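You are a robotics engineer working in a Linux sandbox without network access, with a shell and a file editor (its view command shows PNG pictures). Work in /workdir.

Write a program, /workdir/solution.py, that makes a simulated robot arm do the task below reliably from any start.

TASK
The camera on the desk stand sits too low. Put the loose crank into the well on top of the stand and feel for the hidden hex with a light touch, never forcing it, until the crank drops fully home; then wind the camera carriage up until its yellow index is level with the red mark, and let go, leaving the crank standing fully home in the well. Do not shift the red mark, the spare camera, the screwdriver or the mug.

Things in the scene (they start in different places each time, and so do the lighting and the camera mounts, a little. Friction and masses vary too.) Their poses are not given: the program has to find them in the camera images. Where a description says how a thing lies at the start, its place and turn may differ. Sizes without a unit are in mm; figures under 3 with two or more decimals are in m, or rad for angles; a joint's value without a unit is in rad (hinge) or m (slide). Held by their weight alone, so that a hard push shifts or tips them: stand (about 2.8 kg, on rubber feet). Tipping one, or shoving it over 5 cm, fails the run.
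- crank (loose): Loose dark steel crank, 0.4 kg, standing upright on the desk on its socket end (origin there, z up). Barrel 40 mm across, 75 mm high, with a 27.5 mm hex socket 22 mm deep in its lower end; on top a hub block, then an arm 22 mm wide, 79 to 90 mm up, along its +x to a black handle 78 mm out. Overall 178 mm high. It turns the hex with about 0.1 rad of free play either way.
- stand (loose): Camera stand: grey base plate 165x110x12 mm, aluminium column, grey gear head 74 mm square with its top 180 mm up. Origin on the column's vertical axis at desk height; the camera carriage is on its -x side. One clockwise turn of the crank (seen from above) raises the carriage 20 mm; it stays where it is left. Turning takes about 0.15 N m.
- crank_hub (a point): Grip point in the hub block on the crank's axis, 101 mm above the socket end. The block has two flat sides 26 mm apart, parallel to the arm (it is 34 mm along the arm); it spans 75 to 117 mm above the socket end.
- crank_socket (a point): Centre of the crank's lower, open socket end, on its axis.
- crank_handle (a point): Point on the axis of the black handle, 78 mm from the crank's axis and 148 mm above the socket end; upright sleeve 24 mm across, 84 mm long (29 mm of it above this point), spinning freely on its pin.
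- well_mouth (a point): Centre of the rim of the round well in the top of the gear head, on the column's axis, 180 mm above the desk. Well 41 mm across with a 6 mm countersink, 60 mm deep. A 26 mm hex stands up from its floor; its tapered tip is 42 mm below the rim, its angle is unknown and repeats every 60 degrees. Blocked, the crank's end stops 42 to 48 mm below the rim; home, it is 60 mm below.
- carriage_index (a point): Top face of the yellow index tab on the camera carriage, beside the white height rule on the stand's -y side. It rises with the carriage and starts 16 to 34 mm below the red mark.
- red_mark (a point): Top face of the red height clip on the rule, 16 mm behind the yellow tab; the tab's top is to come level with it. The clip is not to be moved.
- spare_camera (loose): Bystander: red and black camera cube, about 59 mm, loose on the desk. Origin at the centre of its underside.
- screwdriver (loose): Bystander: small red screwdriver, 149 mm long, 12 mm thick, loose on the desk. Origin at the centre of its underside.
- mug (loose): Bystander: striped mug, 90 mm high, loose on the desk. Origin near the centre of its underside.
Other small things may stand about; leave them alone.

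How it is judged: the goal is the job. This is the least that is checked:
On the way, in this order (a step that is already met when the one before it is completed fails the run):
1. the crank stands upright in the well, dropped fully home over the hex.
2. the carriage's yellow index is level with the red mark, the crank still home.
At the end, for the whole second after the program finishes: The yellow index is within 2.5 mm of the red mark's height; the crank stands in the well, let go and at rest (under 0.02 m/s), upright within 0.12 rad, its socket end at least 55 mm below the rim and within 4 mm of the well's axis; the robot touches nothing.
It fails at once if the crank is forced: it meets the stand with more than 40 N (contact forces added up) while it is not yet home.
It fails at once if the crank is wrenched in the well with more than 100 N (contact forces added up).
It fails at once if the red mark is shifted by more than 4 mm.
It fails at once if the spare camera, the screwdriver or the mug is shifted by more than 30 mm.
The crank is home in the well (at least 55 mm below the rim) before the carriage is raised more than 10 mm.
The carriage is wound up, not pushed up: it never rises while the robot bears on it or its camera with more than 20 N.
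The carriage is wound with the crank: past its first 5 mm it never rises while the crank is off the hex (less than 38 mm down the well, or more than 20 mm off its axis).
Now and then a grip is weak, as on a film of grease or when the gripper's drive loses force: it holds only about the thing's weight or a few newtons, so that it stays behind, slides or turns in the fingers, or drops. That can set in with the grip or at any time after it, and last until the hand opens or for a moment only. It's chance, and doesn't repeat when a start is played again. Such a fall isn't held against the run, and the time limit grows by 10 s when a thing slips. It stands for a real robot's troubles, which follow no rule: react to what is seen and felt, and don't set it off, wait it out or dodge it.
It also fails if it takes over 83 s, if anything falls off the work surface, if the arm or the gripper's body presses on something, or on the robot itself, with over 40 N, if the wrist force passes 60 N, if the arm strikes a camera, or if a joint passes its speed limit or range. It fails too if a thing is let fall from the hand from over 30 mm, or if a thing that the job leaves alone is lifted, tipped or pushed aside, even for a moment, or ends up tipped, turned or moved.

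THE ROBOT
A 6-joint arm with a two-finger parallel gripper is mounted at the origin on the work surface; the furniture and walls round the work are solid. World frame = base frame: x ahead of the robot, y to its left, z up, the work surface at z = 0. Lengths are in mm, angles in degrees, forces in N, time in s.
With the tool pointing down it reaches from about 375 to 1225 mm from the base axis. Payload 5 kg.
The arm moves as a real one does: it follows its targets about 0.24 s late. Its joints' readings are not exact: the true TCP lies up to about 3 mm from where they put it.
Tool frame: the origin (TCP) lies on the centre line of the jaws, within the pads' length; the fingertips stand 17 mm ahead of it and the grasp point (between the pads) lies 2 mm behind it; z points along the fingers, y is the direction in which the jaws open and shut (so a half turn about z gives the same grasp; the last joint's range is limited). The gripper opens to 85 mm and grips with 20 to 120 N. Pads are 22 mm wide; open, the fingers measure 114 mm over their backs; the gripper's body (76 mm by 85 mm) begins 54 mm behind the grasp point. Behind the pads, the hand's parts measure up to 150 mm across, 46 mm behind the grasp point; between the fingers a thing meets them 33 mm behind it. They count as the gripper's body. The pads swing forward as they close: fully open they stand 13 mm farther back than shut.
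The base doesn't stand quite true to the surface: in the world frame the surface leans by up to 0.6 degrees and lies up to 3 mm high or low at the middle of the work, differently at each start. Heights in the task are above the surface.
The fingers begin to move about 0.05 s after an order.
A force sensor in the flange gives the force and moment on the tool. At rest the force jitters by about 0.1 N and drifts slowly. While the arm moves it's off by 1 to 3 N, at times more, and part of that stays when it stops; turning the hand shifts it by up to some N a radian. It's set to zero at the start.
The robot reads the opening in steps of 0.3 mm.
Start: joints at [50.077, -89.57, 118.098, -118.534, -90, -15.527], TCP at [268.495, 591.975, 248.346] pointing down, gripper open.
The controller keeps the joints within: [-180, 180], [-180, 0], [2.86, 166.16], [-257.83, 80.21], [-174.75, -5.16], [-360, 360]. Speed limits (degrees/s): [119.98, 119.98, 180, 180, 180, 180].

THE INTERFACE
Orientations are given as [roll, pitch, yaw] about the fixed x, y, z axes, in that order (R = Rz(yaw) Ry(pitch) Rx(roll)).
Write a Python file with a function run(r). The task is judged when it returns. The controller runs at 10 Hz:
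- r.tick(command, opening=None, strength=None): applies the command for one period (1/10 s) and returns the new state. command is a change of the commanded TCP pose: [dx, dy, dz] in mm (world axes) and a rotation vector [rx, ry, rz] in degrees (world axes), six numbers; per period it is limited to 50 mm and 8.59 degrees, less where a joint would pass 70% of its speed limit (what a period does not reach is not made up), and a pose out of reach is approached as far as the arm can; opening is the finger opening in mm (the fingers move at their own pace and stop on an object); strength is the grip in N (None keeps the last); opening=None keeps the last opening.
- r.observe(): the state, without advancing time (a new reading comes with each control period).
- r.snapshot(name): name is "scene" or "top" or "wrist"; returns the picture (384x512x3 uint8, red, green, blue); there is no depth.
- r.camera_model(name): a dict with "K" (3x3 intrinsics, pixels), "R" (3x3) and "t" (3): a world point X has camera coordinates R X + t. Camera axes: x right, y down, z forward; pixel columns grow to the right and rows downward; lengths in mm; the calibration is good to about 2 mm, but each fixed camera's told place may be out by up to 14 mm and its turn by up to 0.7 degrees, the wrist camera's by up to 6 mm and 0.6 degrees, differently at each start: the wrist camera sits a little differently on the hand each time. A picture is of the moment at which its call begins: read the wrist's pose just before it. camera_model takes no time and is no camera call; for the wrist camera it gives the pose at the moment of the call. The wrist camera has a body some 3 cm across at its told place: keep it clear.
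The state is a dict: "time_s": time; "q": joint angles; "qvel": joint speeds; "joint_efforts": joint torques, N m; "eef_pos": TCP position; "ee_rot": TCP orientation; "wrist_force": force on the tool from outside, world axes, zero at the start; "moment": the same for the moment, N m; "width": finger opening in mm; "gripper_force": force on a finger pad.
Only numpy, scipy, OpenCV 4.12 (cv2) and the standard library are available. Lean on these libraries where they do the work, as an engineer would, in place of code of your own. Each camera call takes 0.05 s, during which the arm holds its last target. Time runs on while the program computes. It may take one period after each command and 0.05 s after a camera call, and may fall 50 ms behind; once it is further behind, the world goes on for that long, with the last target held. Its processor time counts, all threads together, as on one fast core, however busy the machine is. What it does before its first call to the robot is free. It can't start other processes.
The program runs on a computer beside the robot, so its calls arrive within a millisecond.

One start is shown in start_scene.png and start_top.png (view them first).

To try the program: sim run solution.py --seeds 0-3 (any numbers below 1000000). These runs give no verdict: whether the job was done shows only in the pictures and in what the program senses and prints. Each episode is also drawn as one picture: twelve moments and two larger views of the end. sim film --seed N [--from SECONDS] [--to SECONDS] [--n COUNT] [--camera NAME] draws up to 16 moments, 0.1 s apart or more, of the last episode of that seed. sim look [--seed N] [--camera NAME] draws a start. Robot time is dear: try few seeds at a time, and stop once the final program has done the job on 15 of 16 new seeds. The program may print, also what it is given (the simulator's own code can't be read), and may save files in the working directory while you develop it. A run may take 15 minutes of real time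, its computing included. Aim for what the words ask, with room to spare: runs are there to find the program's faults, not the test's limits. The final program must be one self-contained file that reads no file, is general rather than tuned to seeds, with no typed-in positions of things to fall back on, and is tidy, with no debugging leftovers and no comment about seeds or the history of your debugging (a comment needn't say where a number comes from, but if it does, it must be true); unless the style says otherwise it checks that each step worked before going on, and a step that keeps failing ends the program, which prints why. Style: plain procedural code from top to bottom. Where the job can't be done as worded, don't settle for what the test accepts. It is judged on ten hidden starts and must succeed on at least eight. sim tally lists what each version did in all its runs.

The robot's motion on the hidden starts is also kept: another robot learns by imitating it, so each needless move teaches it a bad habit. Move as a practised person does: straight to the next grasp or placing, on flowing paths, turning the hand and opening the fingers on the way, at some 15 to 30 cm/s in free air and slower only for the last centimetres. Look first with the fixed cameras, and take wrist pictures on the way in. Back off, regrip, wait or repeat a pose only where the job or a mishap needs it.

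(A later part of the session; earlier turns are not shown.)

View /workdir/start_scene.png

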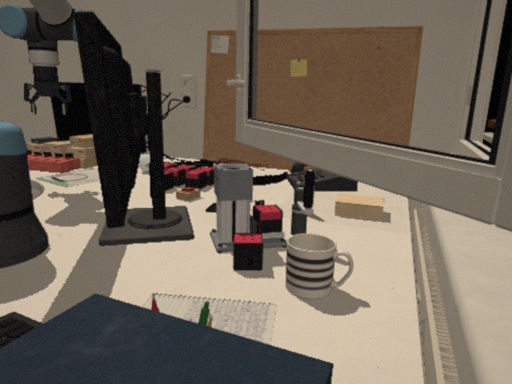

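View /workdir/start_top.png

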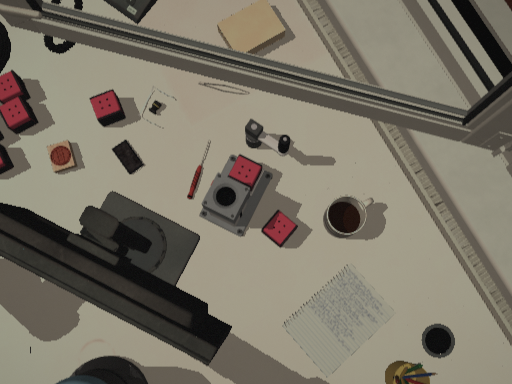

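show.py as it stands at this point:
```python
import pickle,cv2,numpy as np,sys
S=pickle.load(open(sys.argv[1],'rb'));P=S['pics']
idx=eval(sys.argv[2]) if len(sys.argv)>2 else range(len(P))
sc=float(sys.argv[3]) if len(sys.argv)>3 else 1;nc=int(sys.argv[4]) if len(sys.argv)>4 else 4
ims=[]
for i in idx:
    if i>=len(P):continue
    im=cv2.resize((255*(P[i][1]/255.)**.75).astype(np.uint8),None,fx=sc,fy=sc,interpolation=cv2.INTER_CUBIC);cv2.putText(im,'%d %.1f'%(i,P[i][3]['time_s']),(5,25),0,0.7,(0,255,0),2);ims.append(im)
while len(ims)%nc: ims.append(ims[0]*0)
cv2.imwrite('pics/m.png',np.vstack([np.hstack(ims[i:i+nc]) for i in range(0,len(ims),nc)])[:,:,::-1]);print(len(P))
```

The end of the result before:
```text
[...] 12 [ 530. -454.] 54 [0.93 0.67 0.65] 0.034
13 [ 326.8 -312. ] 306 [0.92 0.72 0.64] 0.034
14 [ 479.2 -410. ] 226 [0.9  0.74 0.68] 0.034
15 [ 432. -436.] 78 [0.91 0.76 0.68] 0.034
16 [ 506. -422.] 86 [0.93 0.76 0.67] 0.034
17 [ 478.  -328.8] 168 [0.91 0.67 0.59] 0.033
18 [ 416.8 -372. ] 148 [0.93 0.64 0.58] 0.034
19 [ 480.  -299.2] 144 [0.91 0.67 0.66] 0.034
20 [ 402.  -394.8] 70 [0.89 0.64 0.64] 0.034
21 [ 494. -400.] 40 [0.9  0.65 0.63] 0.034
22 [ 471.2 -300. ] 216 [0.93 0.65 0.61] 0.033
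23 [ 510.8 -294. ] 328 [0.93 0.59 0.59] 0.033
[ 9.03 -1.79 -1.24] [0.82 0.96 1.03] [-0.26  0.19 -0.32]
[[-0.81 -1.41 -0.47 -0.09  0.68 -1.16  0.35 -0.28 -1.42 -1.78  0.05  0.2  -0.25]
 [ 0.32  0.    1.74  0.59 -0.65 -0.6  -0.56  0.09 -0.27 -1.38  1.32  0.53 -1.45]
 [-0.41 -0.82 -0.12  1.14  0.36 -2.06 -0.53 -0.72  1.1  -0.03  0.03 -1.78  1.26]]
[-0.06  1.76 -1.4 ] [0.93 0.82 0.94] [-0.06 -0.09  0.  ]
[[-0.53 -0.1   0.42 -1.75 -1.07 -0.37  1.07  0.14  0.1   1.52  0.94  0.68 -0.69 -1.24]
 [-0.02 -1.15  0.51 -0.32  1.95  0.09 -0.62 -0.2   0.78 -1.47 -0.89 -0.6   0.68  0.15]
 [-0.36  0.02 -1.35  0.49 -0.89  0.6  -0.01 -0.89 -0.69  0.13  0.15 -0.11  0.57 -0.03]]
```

```bash
cd /workdir; mkdir -p logs; cat > core.py <<'E'
"""Put the loose crank into the stand's well, feel for the hex and wind the carriage up to the red mark.

A hand pose is [x, y, z, yaw, tilt] in mm and degrees: the tool points down, turned by yaw (not wrapped)
about the vertical and then tilted about its jaw axis. A thing's pose is [x, y, z, yaw].
"""
import cv2
import numpy as np
from scipy.optimize import least_squares
from scipy.spatial.transform import Rotation

cv2.setNumThreads(1)

# Stand and crank, in their own frames.
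RIM, WELL_DEPTH = 180.0, 60.0
HANDLE_OUT, CRANK_TOP, HUB_CAP = 78.0, 178.0, 118.5
GRIP_HEIGHT = 104.0
DEGREES_PER_MM = 360 / 20

# Fixed furniture that the arm keeps clear of: (azimuth of the box's x axis, low corner, high corner).
FURNITURE = [
    (-26.6, (219, -170, 400), (254, 380, 463)),     # monitor, top edge
    (-26.6, (225, -170, 100), (272, 380, 420)),     # monitor, body
    (-26.6, (270, 70, 0), (355, 138, 388)),         # monitor, post
    (-14.4, (723, -700, 155), (800, 430, 1500)),    # open window sash
    (-14.4, (680, 220, 350), (723, 430, 460)),      # its handle
]
GAP = np.array([540.0, 320.0, 290.0])               # way in, between monitor and sash

# Part of the desk searched in the top picture.
PLAN_CORNER, PLAN_SIZE, PLAN_STEP = np.array([200.0, -750.0]), (280, 420), 2.0

FAST, TURN = 26.0, 8.0          # mm and degrees per period in free air
SMOOTHING = np.array([1, 2, 3, 3, 2, 1]) / 12
WRIST_LIMIT = 355.0
GRIP_FORCE, GRIP_OPENING = 80.0, 52.0


def give_up(why):
    raise RuntimeError(why)


# ---------------------------------------------------------------- geometry

def heading(degrees):
    angle = np.radians(degrees)
    return np.stack([np.cos(angle), np.sin(angle), 0 * angle], -1)


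def turn_z(degrees):
    c, s, _ = heading(degrees)
    return np.array([[c, -s, 0], [s, c, 0], [0, 0, 1]])


def ring(radius, count, z=0.0):
    return radius * heading(np.arange(count) * 360 / count) + [0, 0, z]


def place(points, pose):
    return np.asarray(points, float) @ turn_z(pose[3]).T + pose[:3]


def spin(points, yaws):
    """The points turned about z by each of the yaws."""
    x, y, z = np.asarray(points, float).T
    return heading(yaws)[:, None] * x[:, None] + heading(yaws + 90)[:, None] * y[:, None] + np.outer(z, [0, 0, 1])


def hand_rotation(pose):
    yaw, tilt = np.asarray(pose, float).T[3:]
    return Rotation.from_euler("ZXY", np.stack([yaw, 0 * yaw + 180, tilt], -1), degrees=True)


def base_angle(point):
    """First joint's angle with the wrist centre at this point."""
    x, y = np.asarray(point).T[:2]
    return np.degrees(np.arctan2(y, x) - np.arcsin(np.minimum(174.15 / np.hypot(x, y), 1)))


def clearance(poses, camera_mount, boxes):
    """Least gap between the boxes and the arm, modelled as chains of spheres, for each hand pose."""
    poses = np.asarray(poses, float)
    flat = poses.reshape(-1, 5)
    axes, up = hand_rotation(flat).as_matrix(), np.array([0, 0, 1.0])
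    wrist3 = flat[:, :3] - 272 * axes[:, :, 2]
    ahead = heading(base_angle(wrist3))
    left = np.cross(up, ahead)
    out = np.cross(axes[:, :, 2], left)
    out /= np.linalg.norm(out, axis=1, keepdims=True)
    wrist2 = wrist3 - 119.85 * out
    reach, rise = (wrist2 * ahead).sum(1), wrist2[:, 2] - 180.7
    span = np.hypot(reach, rise)
    lift = np.arctan2(rise, reach) + np.arccos(np.clip((612.7**2 + span**2 - 571.55**2) / (2 * 612.7 * span), -1, 1))
    elbow = 180.7 * up + 612.7 * (np.cos(lift)[:, None] * ahead + np.sin(lift)[:, None] * up)
    knuckle, camera = flat[:, :3] - 50 * axes[:, :, 2], flat[:, :3] + axes @ camera_mount
    links = [((elbow + 2 * 180.7 * up) / 3 + 176 * left, (2 * elbow + 180.7 * up) / 3 + 176 * left, 57, 7),
             ((elbow + 2 * wrist2) / 3 - 77 * left, wrist2 - 135 * left, 44, 8),
             ((elbow + 2 * wrist2) / 3 - 77 * left, (2 * elbow + wrist2) / 3 - 19 * left, 44, 7),
             (wrist2 - 165 * left, wrist2, 50, 6),
             (wrist2 - 30 * out, wrist3 + 10 * out, 47, 6),
             (wrist3 - 60 * axes[:, :, 2], wrist3 + 180 * axes[:, :, 2], 46, 6),
             (knuckle - 51 * axes[:, :, 1], knuckle + 51 * axes[:, :, 1], 20, 4),
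             (camera, camera, 22, 1)]
    centres = np.concatenate([np.linspace(a, b, n) for a, b, _, n in links]).astype(np.float32)
    radii = np.concatenate([[radius] * n for _, _, radius, n in links])[:, None]
    gaps = []
    for azimuth, low, high in boxes:
        local = np.tensordot(turn_z(-azimuth).astype(np.float32), centres, (1, 2))
        outside = [np.maximum(np.maximum(a - p, p - b), 0) for p, a, b in zip(local, np.float32(low), np.float32(high))]
        gaps.append((np.sqrt(sum(d * d for d in outside)) - radii).min(0))
    return np.min(gaps, 0).reshape(poses.shape[:-1])


# ---------------------------------------------------------------- pictures

def picture(r, name):
    camera = {key: np.array(value, float) for key, value in r.camera_model(name).items()}
    return r.snapshot(name), camera


def project(camera, points):
    pixels = (np.asarray(points, float) @ camera["R"].T + camera["t"]) @ camera["K"].T
    return pixels[..., :2] / np.maximum(pixels[..., 2:], 1)


def sample(image, pixels):
    grid = np.float32(pixels).reshape(len(pixels), -1, 2)
    return cv2.remap(image, grid, None, cv2.INTER_LINEAR, borderMode=cv2.BORDER_REPLICATE).reshape(pixels.shape[:-1])


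def grey(image):
    return cv2.cvtColor(image, cv2.COLOR_RGB2GRAY).astype(np.float32)


def plan_views(shade, camera, z, offsets):
    """The picture redrawn as a plan of the plane at height z, once for each offset of the plan's corner."""
    rotation, views = camera["R"], []
    for offset in offsets:
        corner = rotation @ (np.append(PLAN_CORNER, z) + offset) + camera["t"]
        homography = camera["K"] @ np.column_stack([rotation[:, :2] * PLAN_STEP, corner])
        views.append(cv2.warpPerspective(shade, homography, PLAN_SIZE, flags=cv2.INTER_LINEAR | cv2.WARP_INVERSE_MAP,
                                         borderMode=cv2.BORDER_REPLICATE))
    return np.array(views)


def plan_peaks(contrasts, count):
    """Desk positions at which all the contrasts are high together, best first, with their scores."""
    score = contrasts.mean(0) - contrasts.std(0)
    rows, columns = np.nonzero(score == cv2.dilate(score, np.ones((7, 7))))
    best = np.argsort(-score[rows, columns])[:count]
    spots = PLAN_CORNER + PLAN_STEP * np.column_stack([columns[best], rows[best]])
    return np.column_stack([spots, np.zeros(len(best))]), score[rows[best], columns[best]]


def find_stand(image, camera):
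    """The stand in the top picture: a dark disc in a lighter square, with the red camera beside it."""
    shade, colour = np.log(grey(image) + 12), image.astype(np.float32)
    red = np.clip(3 * (colour[..., 0] - colour[..., 1]) / (colour[..., 0] + 20), 0, 1)
    contrasts = plan_views(shade, camera, RIM, ring(31, 12)) - plan_views(shade, camera, RIM, ring(17, 12))
    spots, darkness = plan_peaks(contrasts, 8)
    yaws = np.arange(0.0, 360, 2)
    patch = spin([(x, y, 80) for x in (-85, -75, -65) for y in (-22, 0, 22)], yaws)
    redness = sample(red, project(camera, spots[:, None, None] + patch)).mean(2)
    score = darkness * (redness.max(1) > 0.7)
    best = score.argmax()
    if score[best] < 0.15:
        give_up("the stand is not in the top picture")
    x, y, _ = np.maximum(redness[best] - 0.7 * redness[best].max(), 0) @ heading(yaws)
    return np.append(spots[best], np.degrees(np.arctan2(y, x)) % 360)


def match_crank(shade, camera, spots, yaws):
    """The crank's pose, among these, that best matches its light caps and arm and its dark hub and handle."""
    handle = [HANDLE_OUT, 0, 0]
    parts = [(ring(0.5, 2, HUB_CAP), 1), (ring(3.5, 6, HUB_CAP), 1), (ring(10.5, 10, HUB_CAP - 1.5), -0.4),
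             (ring(0.5, 4, CRANK_TOP) + handle, 0.7), (ring(8, 10, CRANK_TOP - 1) + handle, -1),
             ([(x, y, 90) for x in (36, 44, 52) for y in (-5, 5)], 1)]
    pattern = np.concatenate([[value] * len(points) for points, value in parts])
    pattern = (pattern - pattern.mean()) / np.linalg.norm(pattern - pattern.mean())
    seen = sample(shade, project(camera, spots[:, None, None] + spin(np.vstack([p for p, _ in parts]), yaws)))
    seen -= seen.mean(2, keepdims=True)
    score = seen @ pattern / (np.linalg.norm(seen, axis=2) + 0.2)
    spot, yaw = np.unravel_index(score.argmax(), score.shape)
    return np.append(spots[spot], yaws[yaw]), score.max()


def find_crank(image, camera):
    """The crank standing on the desk, in the top picture."""
    shade = np.log(grey(image) + 12)
    contrasts = plan_views(shade, camera, HUB_CAP, [np.zeros(3)]) - plan_views(shade, camera, HUB_CAP, ring(10.5, 8))
    spots = plan_peaks(contrasts, 10)[0][:, None] + np.vstack([np.zeros(3), ring(1.2, 4)])
    crank, score = match_crank(shade, camera, spots.reshape(-1, 3), np.arange(0.0, 360, 2))
    if score < 0.78:
        give_up("no upright crank in the top picture")
    return crank


# ---------------------------------------------------------------- edge fit in the wrist pictures

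def circle_edges(x, z, radius, count, polarity):
    """Rows of point, tangent and polarity (1: lighter outside, -1: darker outside, 0: either)."""
    around = np.arange(count) * 360 / count
    return np.column_stack([radius * heading(around) + [x, 0, z], heading(around + 90), np.full(count, polarity)])


def rectangle_edges(half_x, half_y, z, count):
    corners = np.array([[-1, -1, 1], [1, -1, 1], [1, 1, 1], [-1, 1, 1], [-1, -1, 1]]) * [half_x, half_y, z]
    return np.array([[*(a + share * (b - a)), *(b - a) / np.linalg.norm(b - a), 0]
                     for a, b in zip(corners, corners[1:]) for share in np.linspace(0.15, 0.85, count)])


EDGES = {"stand": np.vstack([circle_edges(0, 173.5, 20.15, 32, 1), rectangle_edges(37, 37, RIM, 6)]),
         "crank": np.vstack([circle_edges(0, HUB_CAP, 6.8, 16, -1), circle_edges(HANDLE_OUT, CRANK_TOP, 3.9, 16, -1),
                             rectangle_edges(16.8, 12.8, 116, 3)])}


def remounted(camera, mount):
    """The wrist camera's model, corrected by the estimated error of its mount."""
    twist = cv2.Rodrigues(np.radians(mount[3:]))[0]
    return {"K": camera["K"], "R": twist @ camera["R"], "t": twist @ (camera["t"] - mount[:3])}


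def unhidden(pixels, opening):
    """Which wrist pixels are inside the picture and not covered by the hand."""
    u, v = pixels[..., 0], pixels[..., 1]
    between_fingers = (np.abs(u - 288) < 0.8 * opening - 6) & (v < 310)
    return (np.abs(u - 256) < 246) & (v > 8) & ((v < 228) | between_fingers)


def edge_pixels(camera, edges, pose):
    pixels = project(camera, place(edges[:, :3], pose))
    along = project(camera, place(edges[:, :3] + edges[:, 3:6], pose)) - pixels
    return pixels, along[:, ::-1] * [-1, 1] / np.linalg.norm(along, axis=1, keepdims=True)


def signed(step, polarity):
    return np.where(polarity == 0, np.abs(step), step * polarity)


def snap_to_edges(shade, pixels, normals, polarity, reach):
    """The strongest edge along each normal, to a fraction of a pixel, and whether there is one."""
    offsets = np.arange(-reach - 0.5, reach + 0.6, 0.5)
    lines = pixels[:, None] + normals[:, None] * offsets[:, None]
    profile = sum(sample(shade, lines + k * (normals[:, ::-1] * [-1, 1])[:, None]) for k in (-1, 0, 1)) / 3
    step = signed(profile[:, 2:] - profile[:, :-2], polarity[:, None])
    peak = step[:, 1:-1].argmax(1) + 1
    a, b, c = (step[np.arange(len(peak)), peak + k] for k in (-1, 0, 1))
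    offset = offsets[peak + 1] + 0.25 * (a - c) / np.minimum(a - 2 * b + c, -1e-6)
    return pixels + normals * offset[:, None], (b > 3) & (b >= a) & (b >= c)


def best_shift(shade, camera, edges, pose, reach):
    """The pose moved over the desk, by up to reach, to where its edges have the most contrast."""
    steps = np.arange(-reach, reach + 0.1, 1.5)
    shifts = np.stack(np.meshgrid(steps, steps, [0.0]), -1).reshape(-1, 3)
    pixels, normals = project(camera, place(edges[:, :3], pose) + shifts[:, None]), edge_pixels(camera, edges, pose)[1]
    step = np.log((sample(shade, pixels + 1.5 * normals) + 10) / (sample(shade, pixels - 1.5 * normals) + 10))
    score = np.minimum(signed(step, edges[:, 6]), 0.6) @ np.where(edges[:, 6] == 0, 0.3, 1)
    return pose + np.append(shifts[score.argmax()], 0)


def adjust(world):
    """Fit the camera mount and the poses of stand and crank to all the edges seen so far."""
    def residuals(x):
        poses = {"stand": x[6:10], "crank": x[10:]}
        parts = [((project(remounted(camera, x[:6]), place(points, poses[name])) - found) * normals).sum(1) / 0.4
                 for name, camera, points, found, normals in world["sightings"]]
        return np.concatenate(parts + [(x - prior) / spread])

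    start = np.concatenate([world["mount"], world["stand"], world["crank"]])
    prior = start * [0, 0, 0, 0, 0, 0, 1, 1, 0, 1, 1, 1, 0, 1]
    spread = np.array([3, 3, 3, 0.3, 0.3, 0.3, 20, 20, 2.5, 5, 20, 20, 2.5, 5])
    x = least_squares(residuals, start, loss="soft_l1", x_scale=spread, max_nfev=4).x
    world["mount"], world["stand"], world["crank"] = x[:6], x[6:10], x[10:]


def sight(world, name, shade, camera, opening):
    """Add a wrist picture of the stand or the crank to the fit; it is dropped if the edges do not agree."""
    earlier = {key: world[key] for key in ("mount", "stand", "crank", "sightings")}
    first = not any(seen[0] == name for seen in earlier["sightings"])
    edges = EDGES[name]
    if first:
        world[name] = best_shift(shade, remounted(camera, world["mount"]), edges[::2], world[name], 33 if name == "stand" else 15)
    for reach in (4, 2):
        pixels, normals = edge_pixels(remounted(camera, world["mount"]), edges, world[name])
        found, good = snap_to_edges(shade, pixels, normals, edges[:, 6], reach)
        good &= unhidden(pixels, opening)
        world["sightings"] = earlier["sightings"] + [(name, camera, edges[good, :3], found[good], normals[good])]
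        adjust(world)
    pixels, _ = edge_pixels(remounted(camera, world["mount"]), edges, world[name])
    agreeing = good & (np.abs(((pixels - found) * normals).sum(1)) < 0.8)
    if agreeing[edges[:, 6] != 0].mean() < 0.6:
        world.update(earlier)
    elif first and name == "stand":
        world["crank"] = world["crank"] + (world["stand"] - earlier["stand"]) * [1, 1, 0, 0]


# ---------------------------------------------------------------- motion

def command(r, arm, pose, **gripper):
    """Command a hand pose for one period."""
    twist = (hand_rotation(pose) * hand_rotation(arm["pose"]).inv()).as_rotvec(degrees=True)
    arm["state"] = r.tick([*(pose[:3] - arm["pose"][:3]), *twist], **gripper)
    arm["pose"] = np.array(pose, float)
    return arm["state"]


def glide(r, arm, goal, speed=FAST, stop=False, **gripper):
    """One period of a smoothed straight move; True once the lead point (with stop: the command) is at the goal."""
    lead = arm["trail"][-1]
    left = np.asarray(goal, float) - lead
    periods = max(np.linalg.norm(left[:3]) / speed, np.linalg.norm(left[3:]) / TURN, 1)
    arm["trail"] = arm["trail"][1:] + [lead + left / periods]
    command(r, arm, SMOOTHING @ arm["trail"], **gripper)
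    return np.abs(arm["pose"] - goal).max() < 0.05 if stop else periods == 1


def hold(r, arm, pose, **gripper):
    """One period of directly commanded motion, from which a later glide starts."""
    arm["trail"] = [np.array(pose, float)] * len(SMOOTHING)
    return command(r, arm, np.array(pose, float), **gripper)

E
cat > ex3_.py <<'E'
def obstacles(world):
    stand = world["stand"]
    centre = turn_z(-stand[3]) @ stand[:3]
    return FURNITURE + [(stand[3], centre + (-37, -37, 0), centre + (37, 37, RIM)), (stand[3], centre + (-105, -45, 0), centre + (0, 45, 115))]

def rule_view(world, arm):
    stand = world["stand"]
    yaws = np.arange(stand[3] - 90, 95, 4)
    poses = np.column_stack([place([-34, -46, 200], stand) + 130 * heading(yaws), yaws, np.full(len(yaws), -22)])
    return poses[np.minimum(clearance(poses, arm["camera"], FURNITURE), 30).argmax()]

def look(r,arm,world,name,gap=35):
    told={k:np.array(v) for k,v in r.camera_model("wrist").items()}
    eye=-told["R"].T@told["t"];E=EDGES[name];pts=place(E[E[:,6]!=0,:3],world[name])
    if np.linalg.norm(eye-pts.mean(0))>330 or not unhidden(project(told,pts),arm["state"]["width"]).all() or np.linalg.norm(eye-world.get("eye"+name,0))<gap: return
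    im,cam=picture(r,"wrist");world["eye"+name]=eye
    t=time.process_time();sight(world,name,grey(im),cam,arm["state"]["width"])
    print(name,round(arm['state']['time_s'],2),len(world["sightings"]),world["mount"],world["stand"],world["crank"],round(time.process_time()-t,3))

def run(r):
    s=r.observe();pose=np.r_[s['eef_pos'],s['ee_rot'][2],0]
    c=r.camera_model("wrist")
    arm={"pose":pose,"trail":[pose]*6,"state":s,"camera":hand_rotation(pose).inv().apply(-np.array(c["R"]).T@c["t"]-pose[:3])}
    im,cam=picture(r,"top");picture(r,"scene")
    world={"mount":np.zeros(6),"sightings":[]};r.world=world
    glide(r,arm,[*GAP,70,0]);world["stand"]=find_stand(im,cam)
    glide(r,arm,[*GAP,70,0]);world["crank"]=find_crank(im,cam)
    view=rule_view(world,arm);print(world,view)
    while not glide(r,arm,[*GAP,view[3],-8]):pass
    while not glide(r,arm,view):pass
    i=0
    while not glide(r,arm,[*world["stand"][:2]+[-15,20],250,view[3]+25,0],speed=18):
        i+=1
        if i<7: picture(r,"wrist")
        else: look(r,arm,world,"stand")
    yaw=(world["crank"][3]-view[3])%180+view[3]-world["crank"][3]
    def g(z): return np.r_[world["crank"][:3]+[0,0,z],world["crank"][3]+yaw,0]
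    while not glide(r,arm,g(235)):
        look(r,arm,world,"stand");look(r,arm,world,"crank")
    print('clear',clearance([g(104)],arm["camera"],obstacles(world)))
    while not glide(r,arm,g(GRIP_HEIGHT),speed=15,stop=True,opening=85 if arm["state"]["eef_pos"][2]>190 else GRIP_OPENING):
        if arm["state"]["eef_pos"][2]>160: look(r,arm,world,"crank",25)
    for i in range(2): hold(r,arm,arm["pose"])
    picture(r,"wrist")
    for i in range(7): hold(r,arm,arm["pose"],opening=0,strength=GRIP_FORCE)
    picture(r,"wrist")
    w=world["stand"];y0=arm["pose"][3];y1=max(y0,200)
    while not glide(r,arm,g(GRIP_HEIGHT+170),speed=20):pass
    picture(r,"wrist")
    while not glide(r,arm,[*w[:2],w[2]+GRIP_HEIGHT+RIM+30,y1,0]):pass
    picture(r,"wrist")
    while not glide(r,arm,[*w[:2],w[2]+GRIP_HEIGHT+RIM+4,y1,0],speed=8,stop=True):pass
    F=[hold(r,arm,arm["pose"])["wrist_force"] for i in range(5)];f0=np.mean(F[2:],0)
    picture(r,"wrist");r.f0=f0
    rim=w[2]+GRIP_HEIGHT+RIM
    mode=0
    for i in range(200):
        s=arm["state"];f=s["wrist_force"]-f0;d=rim-arm["pose"][2];p=arm["pose"].copy()
        p[:2]+=np.clip(np.sign(f[:2])*np.maximum(abs(f[:2])-1.5,0)*.02,-.3,.3)
        if f[2]>3 and d>38: mode=1
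        vmax=2 if 8<d<34 else .6
        p[2]-=np.clip((6-f[2])*(.1 if mode else .4),-.5,vmax)
        if mode and f[2]>2.5: p[3]-=2
        if d>56 and f[2]>4: break
        hold(r,arm,p)
    picture(r,"wrist");picture(r,"scene")
    hold(r,arm,arm["pose"]+[0,0,.7,0,0])
    for i in range(45):
        hold(r,arm,arm["pose"]-[0,0,0,min(8,2*i+2,2*(45-i)),0])
        if i%6==0: picture(r,"wrist")
    for i in range(5): hold(r,arm,arm["pose"])
    picture(r,"scene")
    for i in range(5): hold(r,arm,arm["pose"],opening=GRIP_OPENING)
    p=arm["pose"]+[0,0,90,0,0]
    while not glide(r,arm,p,stop=True):pass
    picture(r,"wrist")
E
cat > wrap.py <<'E'

import pickle,time
np.set_printoptions(precision=2,suppress=True,linewidth=220)
class Rec:
    def __init__(s,r): s.r=r;s.log=[];s.pics=[]
    def tick(s,c,**k):
        o=s.r.tick(c,**k);s.log.append((np.array(c),o));return o
    def observe(s): return s.r.observe()
    def camera_model(s,n): return s.r.camera_model(n)
    def snapshot(s,n):
        c={k:np.array(v,float) for k,v in s.r.camera_model(n).items()};o=s.r.observe();im=s.r.snapshot(n);s.pics.append((n,im,c,o));return im
_run=run
def run(r):
    R=Rec(r);t=r.camera_model('top')['t'];k='%d'%abs(t[0]*1000+t[1]*77);print('KEY',k)
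    try: _run(R)
    finally: pickle.dump({a:b for a,b in R.__dict__.items() if a!='r'},open(f'logs/k{k}.pkl','wb'))
E
cat > go.sh <<'E'
#!/bin/bash
# usage: go.sh seeds files...
s=$1; shift; cat "$@" wrap.py > dev.py
sim run dev.py --seeds $s > out.txt; awk '/^seed/{s=$2; sub(":","",s)} /KEY/{print "mv logs/k"$2".pkl logs/"s".pkl"}' out.txt | sh; grep -v KEY out.txt
E
chmod +x go.sh; ./go.sh 4,8 core.py ex3_.py
```

```text
seed 4: ran (30.3 s)
  peaks (forces smoothed over 0.04 s; joint_speed as a share of its limit): {'wrist_N': 18.07, 'joint_speed': 0.44}
  printed:
    {'mount': array([0., 0., 0., 0., 0., 0.]), 'sightings': [], 'stand': array([ 474.  , -200.  ,    0.  ,  151.75]), 'crank': array([ 466. , -382.8,    0. ,  114. ])} [579.12 -57.05 200.    65.75 -22.  ]
    stand 4.5 1 [-0.02  0.34 -0.72 -0.37 -0.24 -0.09] [ 486.99 -199.42   -0.55  153.54] [ 478.99 -382.22    0.    114.  ] 0.015
    stand 4.75 2 [-1.45  0.29 -1.48 -0.44 -0.26 -0.29] [ 485.48 -198.77   -0.2   153.36] [ 478.99 -382.22    0.    114.  ] 0.01
    stand 5.0 3 [-3.67  0.91 -0.8  -0.42 -0.29 -0.25] [ 483.34 -199.44   -0.55  153.47] [ 478.99 -382.22    0.    114.  ] 0.016
    stand 5.25 4 [-0.74 -0.13 -2.36 -0.33 -0.24 -0.45] [ 485.98 -198.35    0.82  153.21] [ 478.99 -382.22    0.    114.  ] 0.014
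    crank 5.25 5 [-0.75 -0.13 -2.37 -0.33 -0.24 -0.45] [ 485.95 -198.37    0.83  153.21] [ 478.42 -383.18   -0.01  115.24] 0.014
    clear [34.44]
    crank 5.55 6 [-1.38 -0.72 -1.63 -0.24 -0.33 -0.49] [ 485.65 -198.34    0.2   153.2 ] [ 477.69 -382.86   -0.1   115.3 ] 0.023
    crank 5.7 7 [-1.73 -0.87 -1.3  -0.23 -0.34 -0.48] [ 485.33 -198.38   -0.16  153.21] [ 477.35 -382.9    -0.38  115.25] 0.026
    crank 5.85 8 [-2.05 -1.13 -0.88 -0.22 -0.32 -0.48] [ 484.95 -198.32   -0.67  153.2 ] [ 476.91 -382.88   -0.84  115.22] 0.028
    crank 6.1 9 [-2.18 -1.5  -0.47 -0.22 -0.25 -0.5 ] [ 484.55 -198.14   -1.29  153.17] [ 476.34 -382.8    -1.44  115.13] 0.036
    crank 6.35 10 [-2.29 -1.81 -0.05 -0.25 -0.14 -0.5 ] [ 484.04 -197.98   -1.98  153.16] [ 475.65 -382.81   -2.15  114.99] 0.034
    crank 6.6 11 [-2.34 -1.83  0.1  -0.3  -0.13 -0.51] [ 483.95 -197.86   -2.25  153.14] [ 475.46 -382.7    -2.43  114.94] 0.035
seed 8: ran (40.8 s)
  peaks (forces smoothed over 0.04 s; joint_speed as a share of its limit): {'wrist_N': 32.01, 'joint_speed': 0.48}
  printed:
    {'mount': array([0., 0., 0., 0., 0., 0.]), 'sightings': [], 'stand': array([ 494.  , -136.  ,    0.  ,  146.17]), 'crank': array([ 492. , -429.2,    0. ,  208. ])} [596.18   3.97 200.    68.17 -22.  ]
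    stand 4.3 0 [0. 0. 0. 0. 0. 0.] [ 494.   -136.      0.    146.17] [ 492.  -429.2    0.   208. ] 0.008
    stand 4.55 0 [0. 0. 0. 0. 0. 0.] [ 494.   -136.      0.    146.17] [ 492.  -429.2    0.   208. ] 0.005
    stand 4.8 0 [0. 0. 0. 0. 0. 0.] [ 494.   -136.      0.    146.17] [ 492.  -429.2    0.   208. ] 0.006
    stand 5.05 0 [0. 0. 0. 0. 0. 0.] [ 494.   -136.      0.    146.17] [ 492.  -429.2    0.   208. ] 0.007
    stand 5.2 1 [ 0.03 -0.18  0.58 -0.01  0.01 -0.  ] [ 494.5  -130.91    0.42  147.7 ] [ 492.5  -424.11    0.    208.  ] 0.004
    stand 5.45 1 [ 0.03 -0.18  0.58 -0.01  0.01 -0.  ] [ 494.5  -130.91    0.42  147.7 ] [ 492.5  -424.11    0.    208.  ] 0.005
    stand 5.6 1 [ 0.03 -0.18  0.58 -0.01  0.01 -0.  ] [ 494.5  -130.91    0.42  147.7 ] [ 492.5  -424.11    0.    208.  ] 0.004
    crank 5.95 2 [-0.03 -0.23  0.89 -0.    0.02 -0.01] [ 494.98 -130.07    0.52  147.37] [ 492.98 -422.07    0.12  209.65] 0.004
    clear [31.63]
    crank 6.2 2 [-0.03 -0.23  0.89 -0.    0.02 -0.01] [ 494.98 -130.07    0.52  147.37] [ 492.98 -422.07    0.12  209.65] 0.006
    crank 6.35 3 [ 0.36 -0.83  0.99 -0.03 -0.01  0.  ] [ 494.09 -130.73    0.41  147.19] [ 492.81 -420.97    0.42  209.55] 0.007
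    crank 6.5 3 [ 0.36 -0.83  0.99 -0.03 -0.01  0.  ] [ 494.09 -130.73    0.41  147.19] [ 492.81 -420.97    0.42  209.55] 0.006
    crank 6.75 3 [ 0.36 -0.83  0.99 -0.03 -0.01  0.  ] [ 494.09 -130.73    0.41  147.19] [ 492.81 -420.97    0.42  209.55] 0.009
    crank 7.1 3 [ 0.36 -0.83  0.99 -0.03 -0.01  0.  ] [ 494.09 -130.73    0.41  147.19] [ 492.81 -420.97    0.42  209.55] 0.004
seed 4 drawn, picture: /workdir/pics/film_29_4.png
seed 8 drawn, picture: /workdir/pics/film_29_8.png
2 run
```

```bash
cd /workdir; cat > lg.py <<'E'
import pickle,sys,numpy as np
np.set_printoptions(precision=1,suppress=True,linewidth=220,floatmode='fixed',sign=' ')
S=pickle.load(open(f'logs/{sys.argv[1]}.pkl','rb'));a,b=float(sys.argv[2]),float(sys.argv[3]);k=int(sys.argv[4]) if len(sys.argv)>4 else 1
p=np.array([268.497,591.974,248.346]);f0=S.get('f0',0)
for i,(c,s) in enumerate(S['log']):
    p=p+c[:3]
    if a<=s['time_s']<=b and i%k==0: print('%.2f'%s['time_s'],'cz %.1f'%p[2],s['eef_pos'],'q6 %.1f'%s['q'][5],'F',s['wrist_force']-f0,'M',(s['moment']*100).round().astype(int),'w %.1f g %.0f'%(s['width'],s['gripper_force']))
E
python3 lg.py 4 6.8 31 2; python3 show.py logs/4.pkl "range(8,32)" .8 5
```

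View /workdir/pics/m.png

```text
6.85 cz 113.4 [ 477.2 -383.1  139.2] q6 -170.4 F [-4.7 -3.9  2.9] M [ -6 -11   0] w 52.1 g 0
7.05 cz 102.7 [ 476.4 -383.0  118.1] q6 -170.4 F [-4.1 -3.8  3.7] M [ -5 -13   1] w 52.1 g 0
7.25 cz 101.6 [ 475.7 -382.7  105.9] q6 -170.4 F [-4.4 -3.7  3.2] M [ -5 -12   1] w 52.1 g 0
7.50 cz 101.6 [ 475.5 -382.7  102.1] q6 -170.3 F [-5.0 -3.9  3.0] M [ -5 -11   0] w 46.2 g 0
7.70 cz 101.6 [ 475.6 -382.9  101.9] q6 -170.3 F [-5.0 -2.9  7.6] M [24 12 -1] w 25.0 g 79
7.90 cz 101.6 [ 475.6 -382.9  101.9] q6 -170.3 F [-4.9 -2.5  8.0] M [32 21 -1] w 25.0 g 79
8.10 cz 101.6 [ 475.6 -382.9  101.9] q6 -170.3 F [-5.1 -2.6  8.3] M [ 34  22   0] w 25.0 g 79
8.35 cz 108.3 [ 475.4 -382.6  102.1] q6 -170.3 F [-4.7 -3.3 -1.4] M [ -8 -11   1] w 25.0 g 79
8.55 cz 133.3 [ 475.2 -382.4  109.0] q6 -170.3 F [-5.0 -4.3 -2.1] M [-10 -14   2] w 25.0 g 79
8.75 cz 171.6 [ 475.4 -382.6  131.2] q6 -170.3 F [-4.9 -4.3 -2.3] M [-12 -10  -1] w 25.0 g 79
8.95 cz 211.6 [ 475.6 -382.9  165.9] q6 -170.3 F [-2.7 -2.7 -0.5] M [ -9 -13   1] w 25.0 g 79
9.20 cz 247.7 [ 475.8 -383.1  212.7] q6 -170.3 F [-5.1 -3.4  1.2] M [-11 -14   0] w 25.0 g 79
9.40 cz 270.6 [ 475.7 -380.5  242.0] q6 -171.3 F [-5.5 -3.5 -0.1] M [-17  -9   0] w 25.0 g 79
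9.60 cz 281.0 [ 476.3 -368.1  265.0] q6 -176.3 F [-3.9 -4.6  0.6] M [-21 -14   0] w 25.0 g 79
9.80 cz 288.6 [ 477.5 -342.1  278.2] q6 -186.5 F [-2.0 -6.9  1.5] M [-16 -19  -2] w 25.0 g 79
10.00 cz 296.1 [ 479.1 -309.3  287.0] q6 -199.2 F [-3.0 -5.0  0.7] M [ -7 -18  -2] w 25.0 g 79
10.20 cz 303.6 [ 480.8 -274.9  294.7] q6 -212.5 F [-0.0 -0.9  0.9] M [ -2 -25  -4] w 25.0 g 79
10.45 cz 306.6 [ 482.3 -237.8  302.6] q6 -226.6 F [-0.3 -0.9 -0.9] M [  4 -26  -5] w 25.0 g 79
10.65 cz 299.4 [ 483.3 -214.5  304.7] q6 -235.4 F [-0.5 -1.8 -0.1] M [ 12 -29  -7] w 25.0 g 79
10.85 cz 289.4 [ 483.7 -202.1  299.3] q6 -240.0 F [ 0.0  0.2 -0.2] M [ 13 -27  -6] w 25.0 g 79
11.05 cz 285.9 [ 483.7 -198.5  291.1] q6 -241.4 F [ 0.1  0.3  0.2] M [  7 -30  -8] w 25.0 g 79
11.25 cz 285.8 [ 483.7 -197.8  286.7] q6 -241.6 F [-0.3 -0.0 -0.4] M [  8 -26  -6] w 25.0 g 79
11.45 cz 285.8 [ 483.8 -197.7  285.6] q6 -241.7 F [-0.0  0.3  0.1] M [  8 -27  -7] w 25.0 g 79
11.65 cz 285.8 [ 483.8 -197.7  285.4] q6 -241.7 F [ 0.1 -0.2 -0.2] M [  8 -27  -6] w 25.0 g 79
11.90 cz 284.6 [ 483.8 -197.7  285.2] q6 -241.7 F [ 0.1 -0.4  0.1] M [  7 -29  -6] w 25.0 g 79
12.10 cz 283.4 [ 483.8 -197.7  284.3] q6 -241.7 F [ 0.7 -0.6 -0.3] M [  6 -29  -8] w 25.0 g 79
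12.30 cz 282.2 [ 483.8 -197.7  283.2] q6 -241.7 F [ 0.5 -0.5 -0.4] M [  6 -31  -7] w 25.0 g 79
12.50 cz 281.0 [ 483.8 -197.7  282.0] q6 -241.7 F [ 0.3 -0.2 -0.0] M [  8 -29  -7] w 25.0 g 79
12.70 cz 279.8 [ 483.8 -197.7  280.8] q6 -241.7 F [-0.1 -0.1  0.5] M [  6 -28  -7] w 25.0 g 79
12.90 cz 278.6 [ 483.8 -197.7  279.6] q6 -241.7 F [ 0.1 -0.5 -0.0] M [  6 -27  -7] w 25.0 g 79
13.10 cz 277.4 [ 483.8 -197.7  278.4] q6 -241.7 F [-0.1 -0.2 -0.1] M [  6 -27  -7] w 25.0 g 79
13.30 cz 276.2 [ 483.8 -197.7  277.2] q6 -241.7 F [ 0.5  0.1  0.8] M [  7 -29  -7] w 25.0 g 79
13.50 cz 275.0 [ 483.8 -197.7  276.0] q6 -241.7 F [-0.2 -0.6  0.4] M [ -6 -25  -7] w 25.0 g 79
13.70 cz 273.8 [ 483.9 -197.9  275.1] q6 -241.7 F [-0.3 -1.4  3.3] M [-55 -15  -6] w 25.0 g 79
13.90 cz 272.7 [ 484.1 -198.2  274.2] q6 -241.7 F [-1.0 -2.4  8.2] M [-75  20  -5] w 25.0 g 80
14.10 cz 271.3 [ 483.9 -198.2  273.1] q6 -241.7 F [-0.1 -5.9  2.0] M [-191  -10   -9] w 25.0 g 79
14.30 cz 268.1 [ 483.9 -198.3  271.5] q6 -241.7 F [-1.0 -5.9  0.9] M [-199    4   -7] w 25.0 g 79
14.50 cz 264.2 [ 483.9 -198.5  268.5] q6 -241.7 F [-0.9 -5.8  2.4] M [-192   10   -7] w 25.0 g 79
14.70 cz 261.1 [ 483.9 -198.6  264.9] q6 -241.7 F [-1.5 -5.5  1.1] M [-181   15   -8] w 25.0 g 79
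14.90 cz 257.6 [ 483.8 -198.7  261.5] q6 -241.7 F [-0.8 -4.9  0.6] M [-159   18   -8] w 25.0 g 79
15.10 cz 253.6 [ 483.8 -198.9  257.9] q6 -241.7 F [-1.0 -5.1  0.7] M [-140   17   -8] w 25.0 g 79
15.30 cz 249.6 [ 483.8 -199.0  254.0] q6 -241.8 F [-0.5 -3.5  0.2] M [-118   16   -8] w 25.0 g 79
15.50 cz 248.1 [ 483.9 -199.2  250.3] q6 -241.8 F [-0.9 -6.2  1.0] M [-187    3   -8] w 25.0 g 79
15.70 cz 245.5 [ 483.9 -199.4  247.9] q6 -241.8 F [-1.1 -5.9  1.9] M [-174    2   -7] w 25.0 g 79
15.90 cz 244.3 [ 483.8 -199.5  245.9] q6 -241.8 F [-0.7 -5.7  1.9] M [-155   -2   -8] w 25.0 g 79
16.10 cz 243.1 [ 483.8 -199.6  244.5] q6 -241.8 F [-0.9 -4.6  0.8] M [-128   -4   -7] w 25.0 g 79
16.30 cz 241.9 [ 483.8 -199.7  243.2] q6 -241.8 F [-1.5 -4.6  0.1] M [-108   -4   -7] w 25.0 g 79
16.50 cz 240.7 [ 483.8 -199.7  241.9] q6 -241.8 F [-0.5 -3.0  1.3] M [-85 -10  -7] w 25.0 g 79
16.70 cz 239.5 [ 483.8 -199.8  240.7] q6 -241.8 F [ 0.2 -2.8  0.7] M [-69 -12  -7] w 25.0 g 79
16.90 cz 238.3 [ 483.8 -199.8  239.5] q6 -241.8 F [-0.9 -2.9  0.5] M [-62 -10  -6] w 25.0 g 79
17.10 cz 237.1 [ 483.8 -199.9  238.3] q6 -241.9 F [-0.9 -2.0  0.8] M [-50 -10  -6] w 25.0 g 79
17.30 cz 235.9 [ 483.9 -200.0  237.3] q6 -241.9 F [-1.5 -2.0  4.6] M [-58  19  -7] w 25.0 g 79
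17.50 cz 235.9 [ 484.0 -200.3  236.6] q6 -241.2 F [-1.4 -2.1  9.6] M [-77  64  -6] w 25.0 g 80
17.70 cz 236.7 [ 484.0 -200.4  236.5] q6 -238.2 F [-2.1 -3.3  8.5] M [-119   82   -1] w 25.0 g 80
17.90 cz 237.1 [ 483.9 -200.3  236.8] q6 -234.5 F [-2.3 -2.9  4.4] M [-107   57   -4] w 25.0 g 80
18.10 cz 236.6 [ 483.8 -200.3  236.9] q6 -230.5 F [-1.2 -4.0  4.0] M [-80  36  -5] w 25.0 g 80
18.30 cz 236.3 [ 483.8 -200.3  236.7] q6 -226.5 F [-3.0 -4.5  3.5] M [-62  58  -4] w 25.0 g 80
18.50 cz 236.1 [ 483.8 -200.5  236.5] q6 -222.5 F [-3.9 -2.7  7.6] M [-26  91  -3] w 25.0 g 80
18.70 cz 236.5 [ 483.7 -200.5  236.3] q6 -218.5 F [-4.3 -1.9  7.5] M [ 1 88 -2] w 25.0 g 80
18.90 cz 236.5 [ 483.6 -200.4  236.4] q6 -214.5 F [-2.6 -3.7  4.6] M [ 0 36 -4] w 25.0 g 79
19.10 cz 236.0 [ 483.4 -200.4  236.2] q6 -210.6 F [-1.2 -2.8  0.2] M [-1  4 -3] w 25.0 g 79
19.30 cz 234.8 [ 483.3 -200.3  235.6] q6 -208.5 F [-0.7 -2.6 -0.4] M [ 12 -12  -4] w 25.0 g 79
19.50 cz 233.7 [ 483.3 -200.3  234.6] q6 -208.0 F [-1.4 -2.0  0.5] M [ 22 -12  -4] w 25.0 g 79
19.70 cz 232.5 [ 483.3 -200.4  233.5] q6 -208.0 F [-1.5 -2.1  0.2] M [ 29 -11  -4] w 25.0 g 79
19.90 cz 231.4 [ 483.3 -200.4  232.3] q6 -207.9 F [-1.8 -1.1  0.8] M [36 -8 -3] w 25.0 g 79
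20.10 cz 230.3 [ 483.3 -200.4  231.2] q6 -207.9 F [-1.5 -1.4 -0.3] M [37 -7 -4] w 25.0 g 79
20.30 cz 229.1 [ 483.3 -200.4  230.0] q6 -207.9 F [-1.4 -2.0  0.3] M [38 -9 -5] w 25.0 g 79
20.50 cz 227.9 [ 483.3 -200.4  228.9] q6 -207.9 F [-1.2 -1.3  0.8] M [43 -9 -4] w 25.0 g 79
20.70 cz 226.8 [ 483.3 -200.4  227.7] q6 -207.9 F [-1.5 -1.3  0.1] M [44 -7 -4] w 25.0 g 79
20.90 cz 225.7 [ 483.3 -200.4  226.6] q6 -207.9 F [-2.0 -1.6  0.7] M [47 -4 -3] w 25.0 g 79
21.10 cz 224.6 [ 483.3 -200.4  225.5] q6 -208.0 F [-3.0 -0.8  1.0] M [49 -3 -3] w 25.0 g 79
21.30 cz 223.6 [ 483.2 -200.4  224.4] q6 -208.0 F [-2.1 -1.5  0.8] M [48 -6 -4] w 25.0 g 79
21.50 cz 222.5 [ 483.2 -200.4  223.4] q6 -208.0 F [-1.8 -0.8  0.3] M [51 -9 -3] w 25.0 g 79
21.70 cz 221.4 [ 483.2 -200.4  222.3] q6 -208.0 F [-1.7 -0.8  1.2] M [ 52 -11  -3] w 25.0 g 79
21.90 cz 220.5 [ 483.2 -200.4  221.2] q6 -208.0 F [-1.8 -0.5  4.6] M [68  0 -4] w 25.0 g 79
22.20 cz 221.2 [ 483.5 -200.6  221.1] q6 -207.9 F [-3.9  2.9 12.3] M [176 102  -5] w 25.0 g 81
22.45 cz 221.2 [ 483.4 -200.6  221.2] q6 -205.1 F [-2.4  0.6  5.4] M [78 20 -1] w 25.0 g 80
22.65 cz 221.2 [ 483.4 -200.3  221.2] q6 -196.2 F [-4.1  5.9 11.5] M [ 302   64   18] w 25.0 g 80
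22.85 cz 221.2 [ 483.5 -200.1  221.2] q6 -182.1 F [-4.4  6.4 10.5] M [ 378    2   23] w 25.0 g 80
23.10 cz 221.2 [ 483.6 -199.9  221.2] q6 -164.8 F [-1.7  9.6 10.1] M [ 448 -104   26] w 25.0 g 80
23.30 cz 221.2 [ 483.7 -200.0  221.3] q6 -150.1 F [-1.2  9.4  9.5] M [ 433 -164   24] w 25.0 g 80
23.50 cz 221.2 [ 483.9 -200.0  221.4] q6 -134.4 F [ 0.4  8.2  8.3] M [ 397 -248   25] w 25.0 g 80
23.75 cz 221.2 [ 484.0 -200.2  221.5] q6 -116.8 F [ 2.6  7.1  6.1] M [ 326 -351   24] w 25.0 g 80
23.95 cz 221.2 [ 484.1 -200.3  221.5] q6 -102.1 F [ 5.1  3.7  2.6] M [ 245 -441   22] w 25.0 g 79
24.15 cz 221.2 [ 484.2 -200.4  221.6] q6 -86.4 F [ 7.2  4.1  0.2] M [ 164 -513   20] w 25.0 g 79
24.40 cz 221.2 [ 484.0 -200.4  221.4] q6 -68.8 F [ 5.4  3.8 -3.8] M [ 133 -468   19] w 25.0 g 79
24.60 cz 221.2 [ 484.0 -200.5  221.3] q6 -54.1 F [ 4.2  3.9 -4.5] M [  38 -441   16] w 25.0 g 79
24.80 cz 221.2 [ 484.0 -200.7  221.4] q6 -38.4 F [ 4.2  2.3 -3.3] M [ -20 -422   13] w 25.0 g 79
25.05 cz 221.2 [ 483.9 -200.8  221.5] q6 -20.8 F [ 4.4 -0.1 -5.1] M [ -98 -385   11] w 25.0 g 79
25.25 cz 221.2 [ 483.9 -200.9  221.5] q6 -6.1 F [ 3.3  0.8 -3.8] M [-166 -347   10] w 25.0 g 79
25.45 cz 221.2 [ 483.8 -201.1  221.5] q6 9.6 F [ 3.0 -1.6 -5.4] M [-239 -308   10] w 25.0 g 79
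25.70 cz 221.2 [ 483.7 -201.1  221.4] q6 27.2 F [ 1.9 -3.8 -2.6] M [-267 -188    8] w 25.0 g 79
25.90 cz 221.2 [ 483.5 -201.2  221.4] q6 41.9 F [-0.6 -4.7  0.4] M [-290  -71   11] w 25.0 g 80
26.10 cz 221.2 [ 483.4 -201.2  221.4] q6 57.6 F [-3.2 -5.0  2.9] M [-289   56    9] w 25.0 g 80
26.35 cz 221.2 [ 483.2 -201.2  221.3] q6 75.2 F [-7.4 -3.4  3.8] M [-255  198   10] w 25.0 g 80
26.55 cz 221.2 [ 483.0 -201.1  221.3] q6 89.9 F [-8.8 -3.9  7.6] M [-193  306   11] w 25.0 g 81
26.75 cz 221.2 [ 482.9 -201.0  221.2] q6 105.5 F [-9.7 -2.8  9.5] M [-105  393   14] w 25.0 g 81
27.00 cz 221.2 [ 482.9 -200.8  221.2] q6 120.3 F [-13.0   0.1  13.2] M [ -4 464  15] w 25.0 g 81
27.20 cz 221.2 [ 482.8 -200.8  221.2] q6 126.1 F [-13.7   0.6  14.4] M [  34  478   16] w 25.0 g 82
27.40 cz 221.2 [ 482.8 -200.7  221.2] q6 127.7 F [-14.2   0.6  14.9] M [  46  483   16] w 25.0 g 82
27.65 cz 221.2 [ 483.1 -200.6  221.1] q6 128.0 F [-0.4 -1.2  4.3] M [  6 -29  -6] w 31.0 g 0
27.85 cz 221.2 [ 483.4 -200.7  221.2] q6 128.0 F [ 0.4 -1.8  3.8] M [  2 -26  -7] w 51.9 g 0
28.05 cz 221.2 [ 483.4 -200.7  221.2] q6 128.0 F [ 0.1 -1.6  3.7] M [  2 -26  -7] w 52.1 g 0
28.25 cz 229.9 [ 483.3 -200.6  221.9] q6 128.0 F [ 0.4 -1.9  3.0] M [  0 -27  -8] w 52.1 g 0
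28.45 cz 261.2 [ 483.3 -200.6  231.2] q6 128.0 F [ 0.7  0.1  2.0] M [  3 -24  -5] w 52.1 g 0
28.65 cz 296.5 [ 483.6 -200.9  257.9] q6 128.0 F [-0.7 -2.2  4.9] M [  4 -25  -6] w 52.1 g 0
28.85 cz 310.2 [ 483.8 -201.0  289.0] q6 128.0 F [ 0.1 -0.6  2.9] M [  3 -24  -6] w 52.1 g 0
36
```

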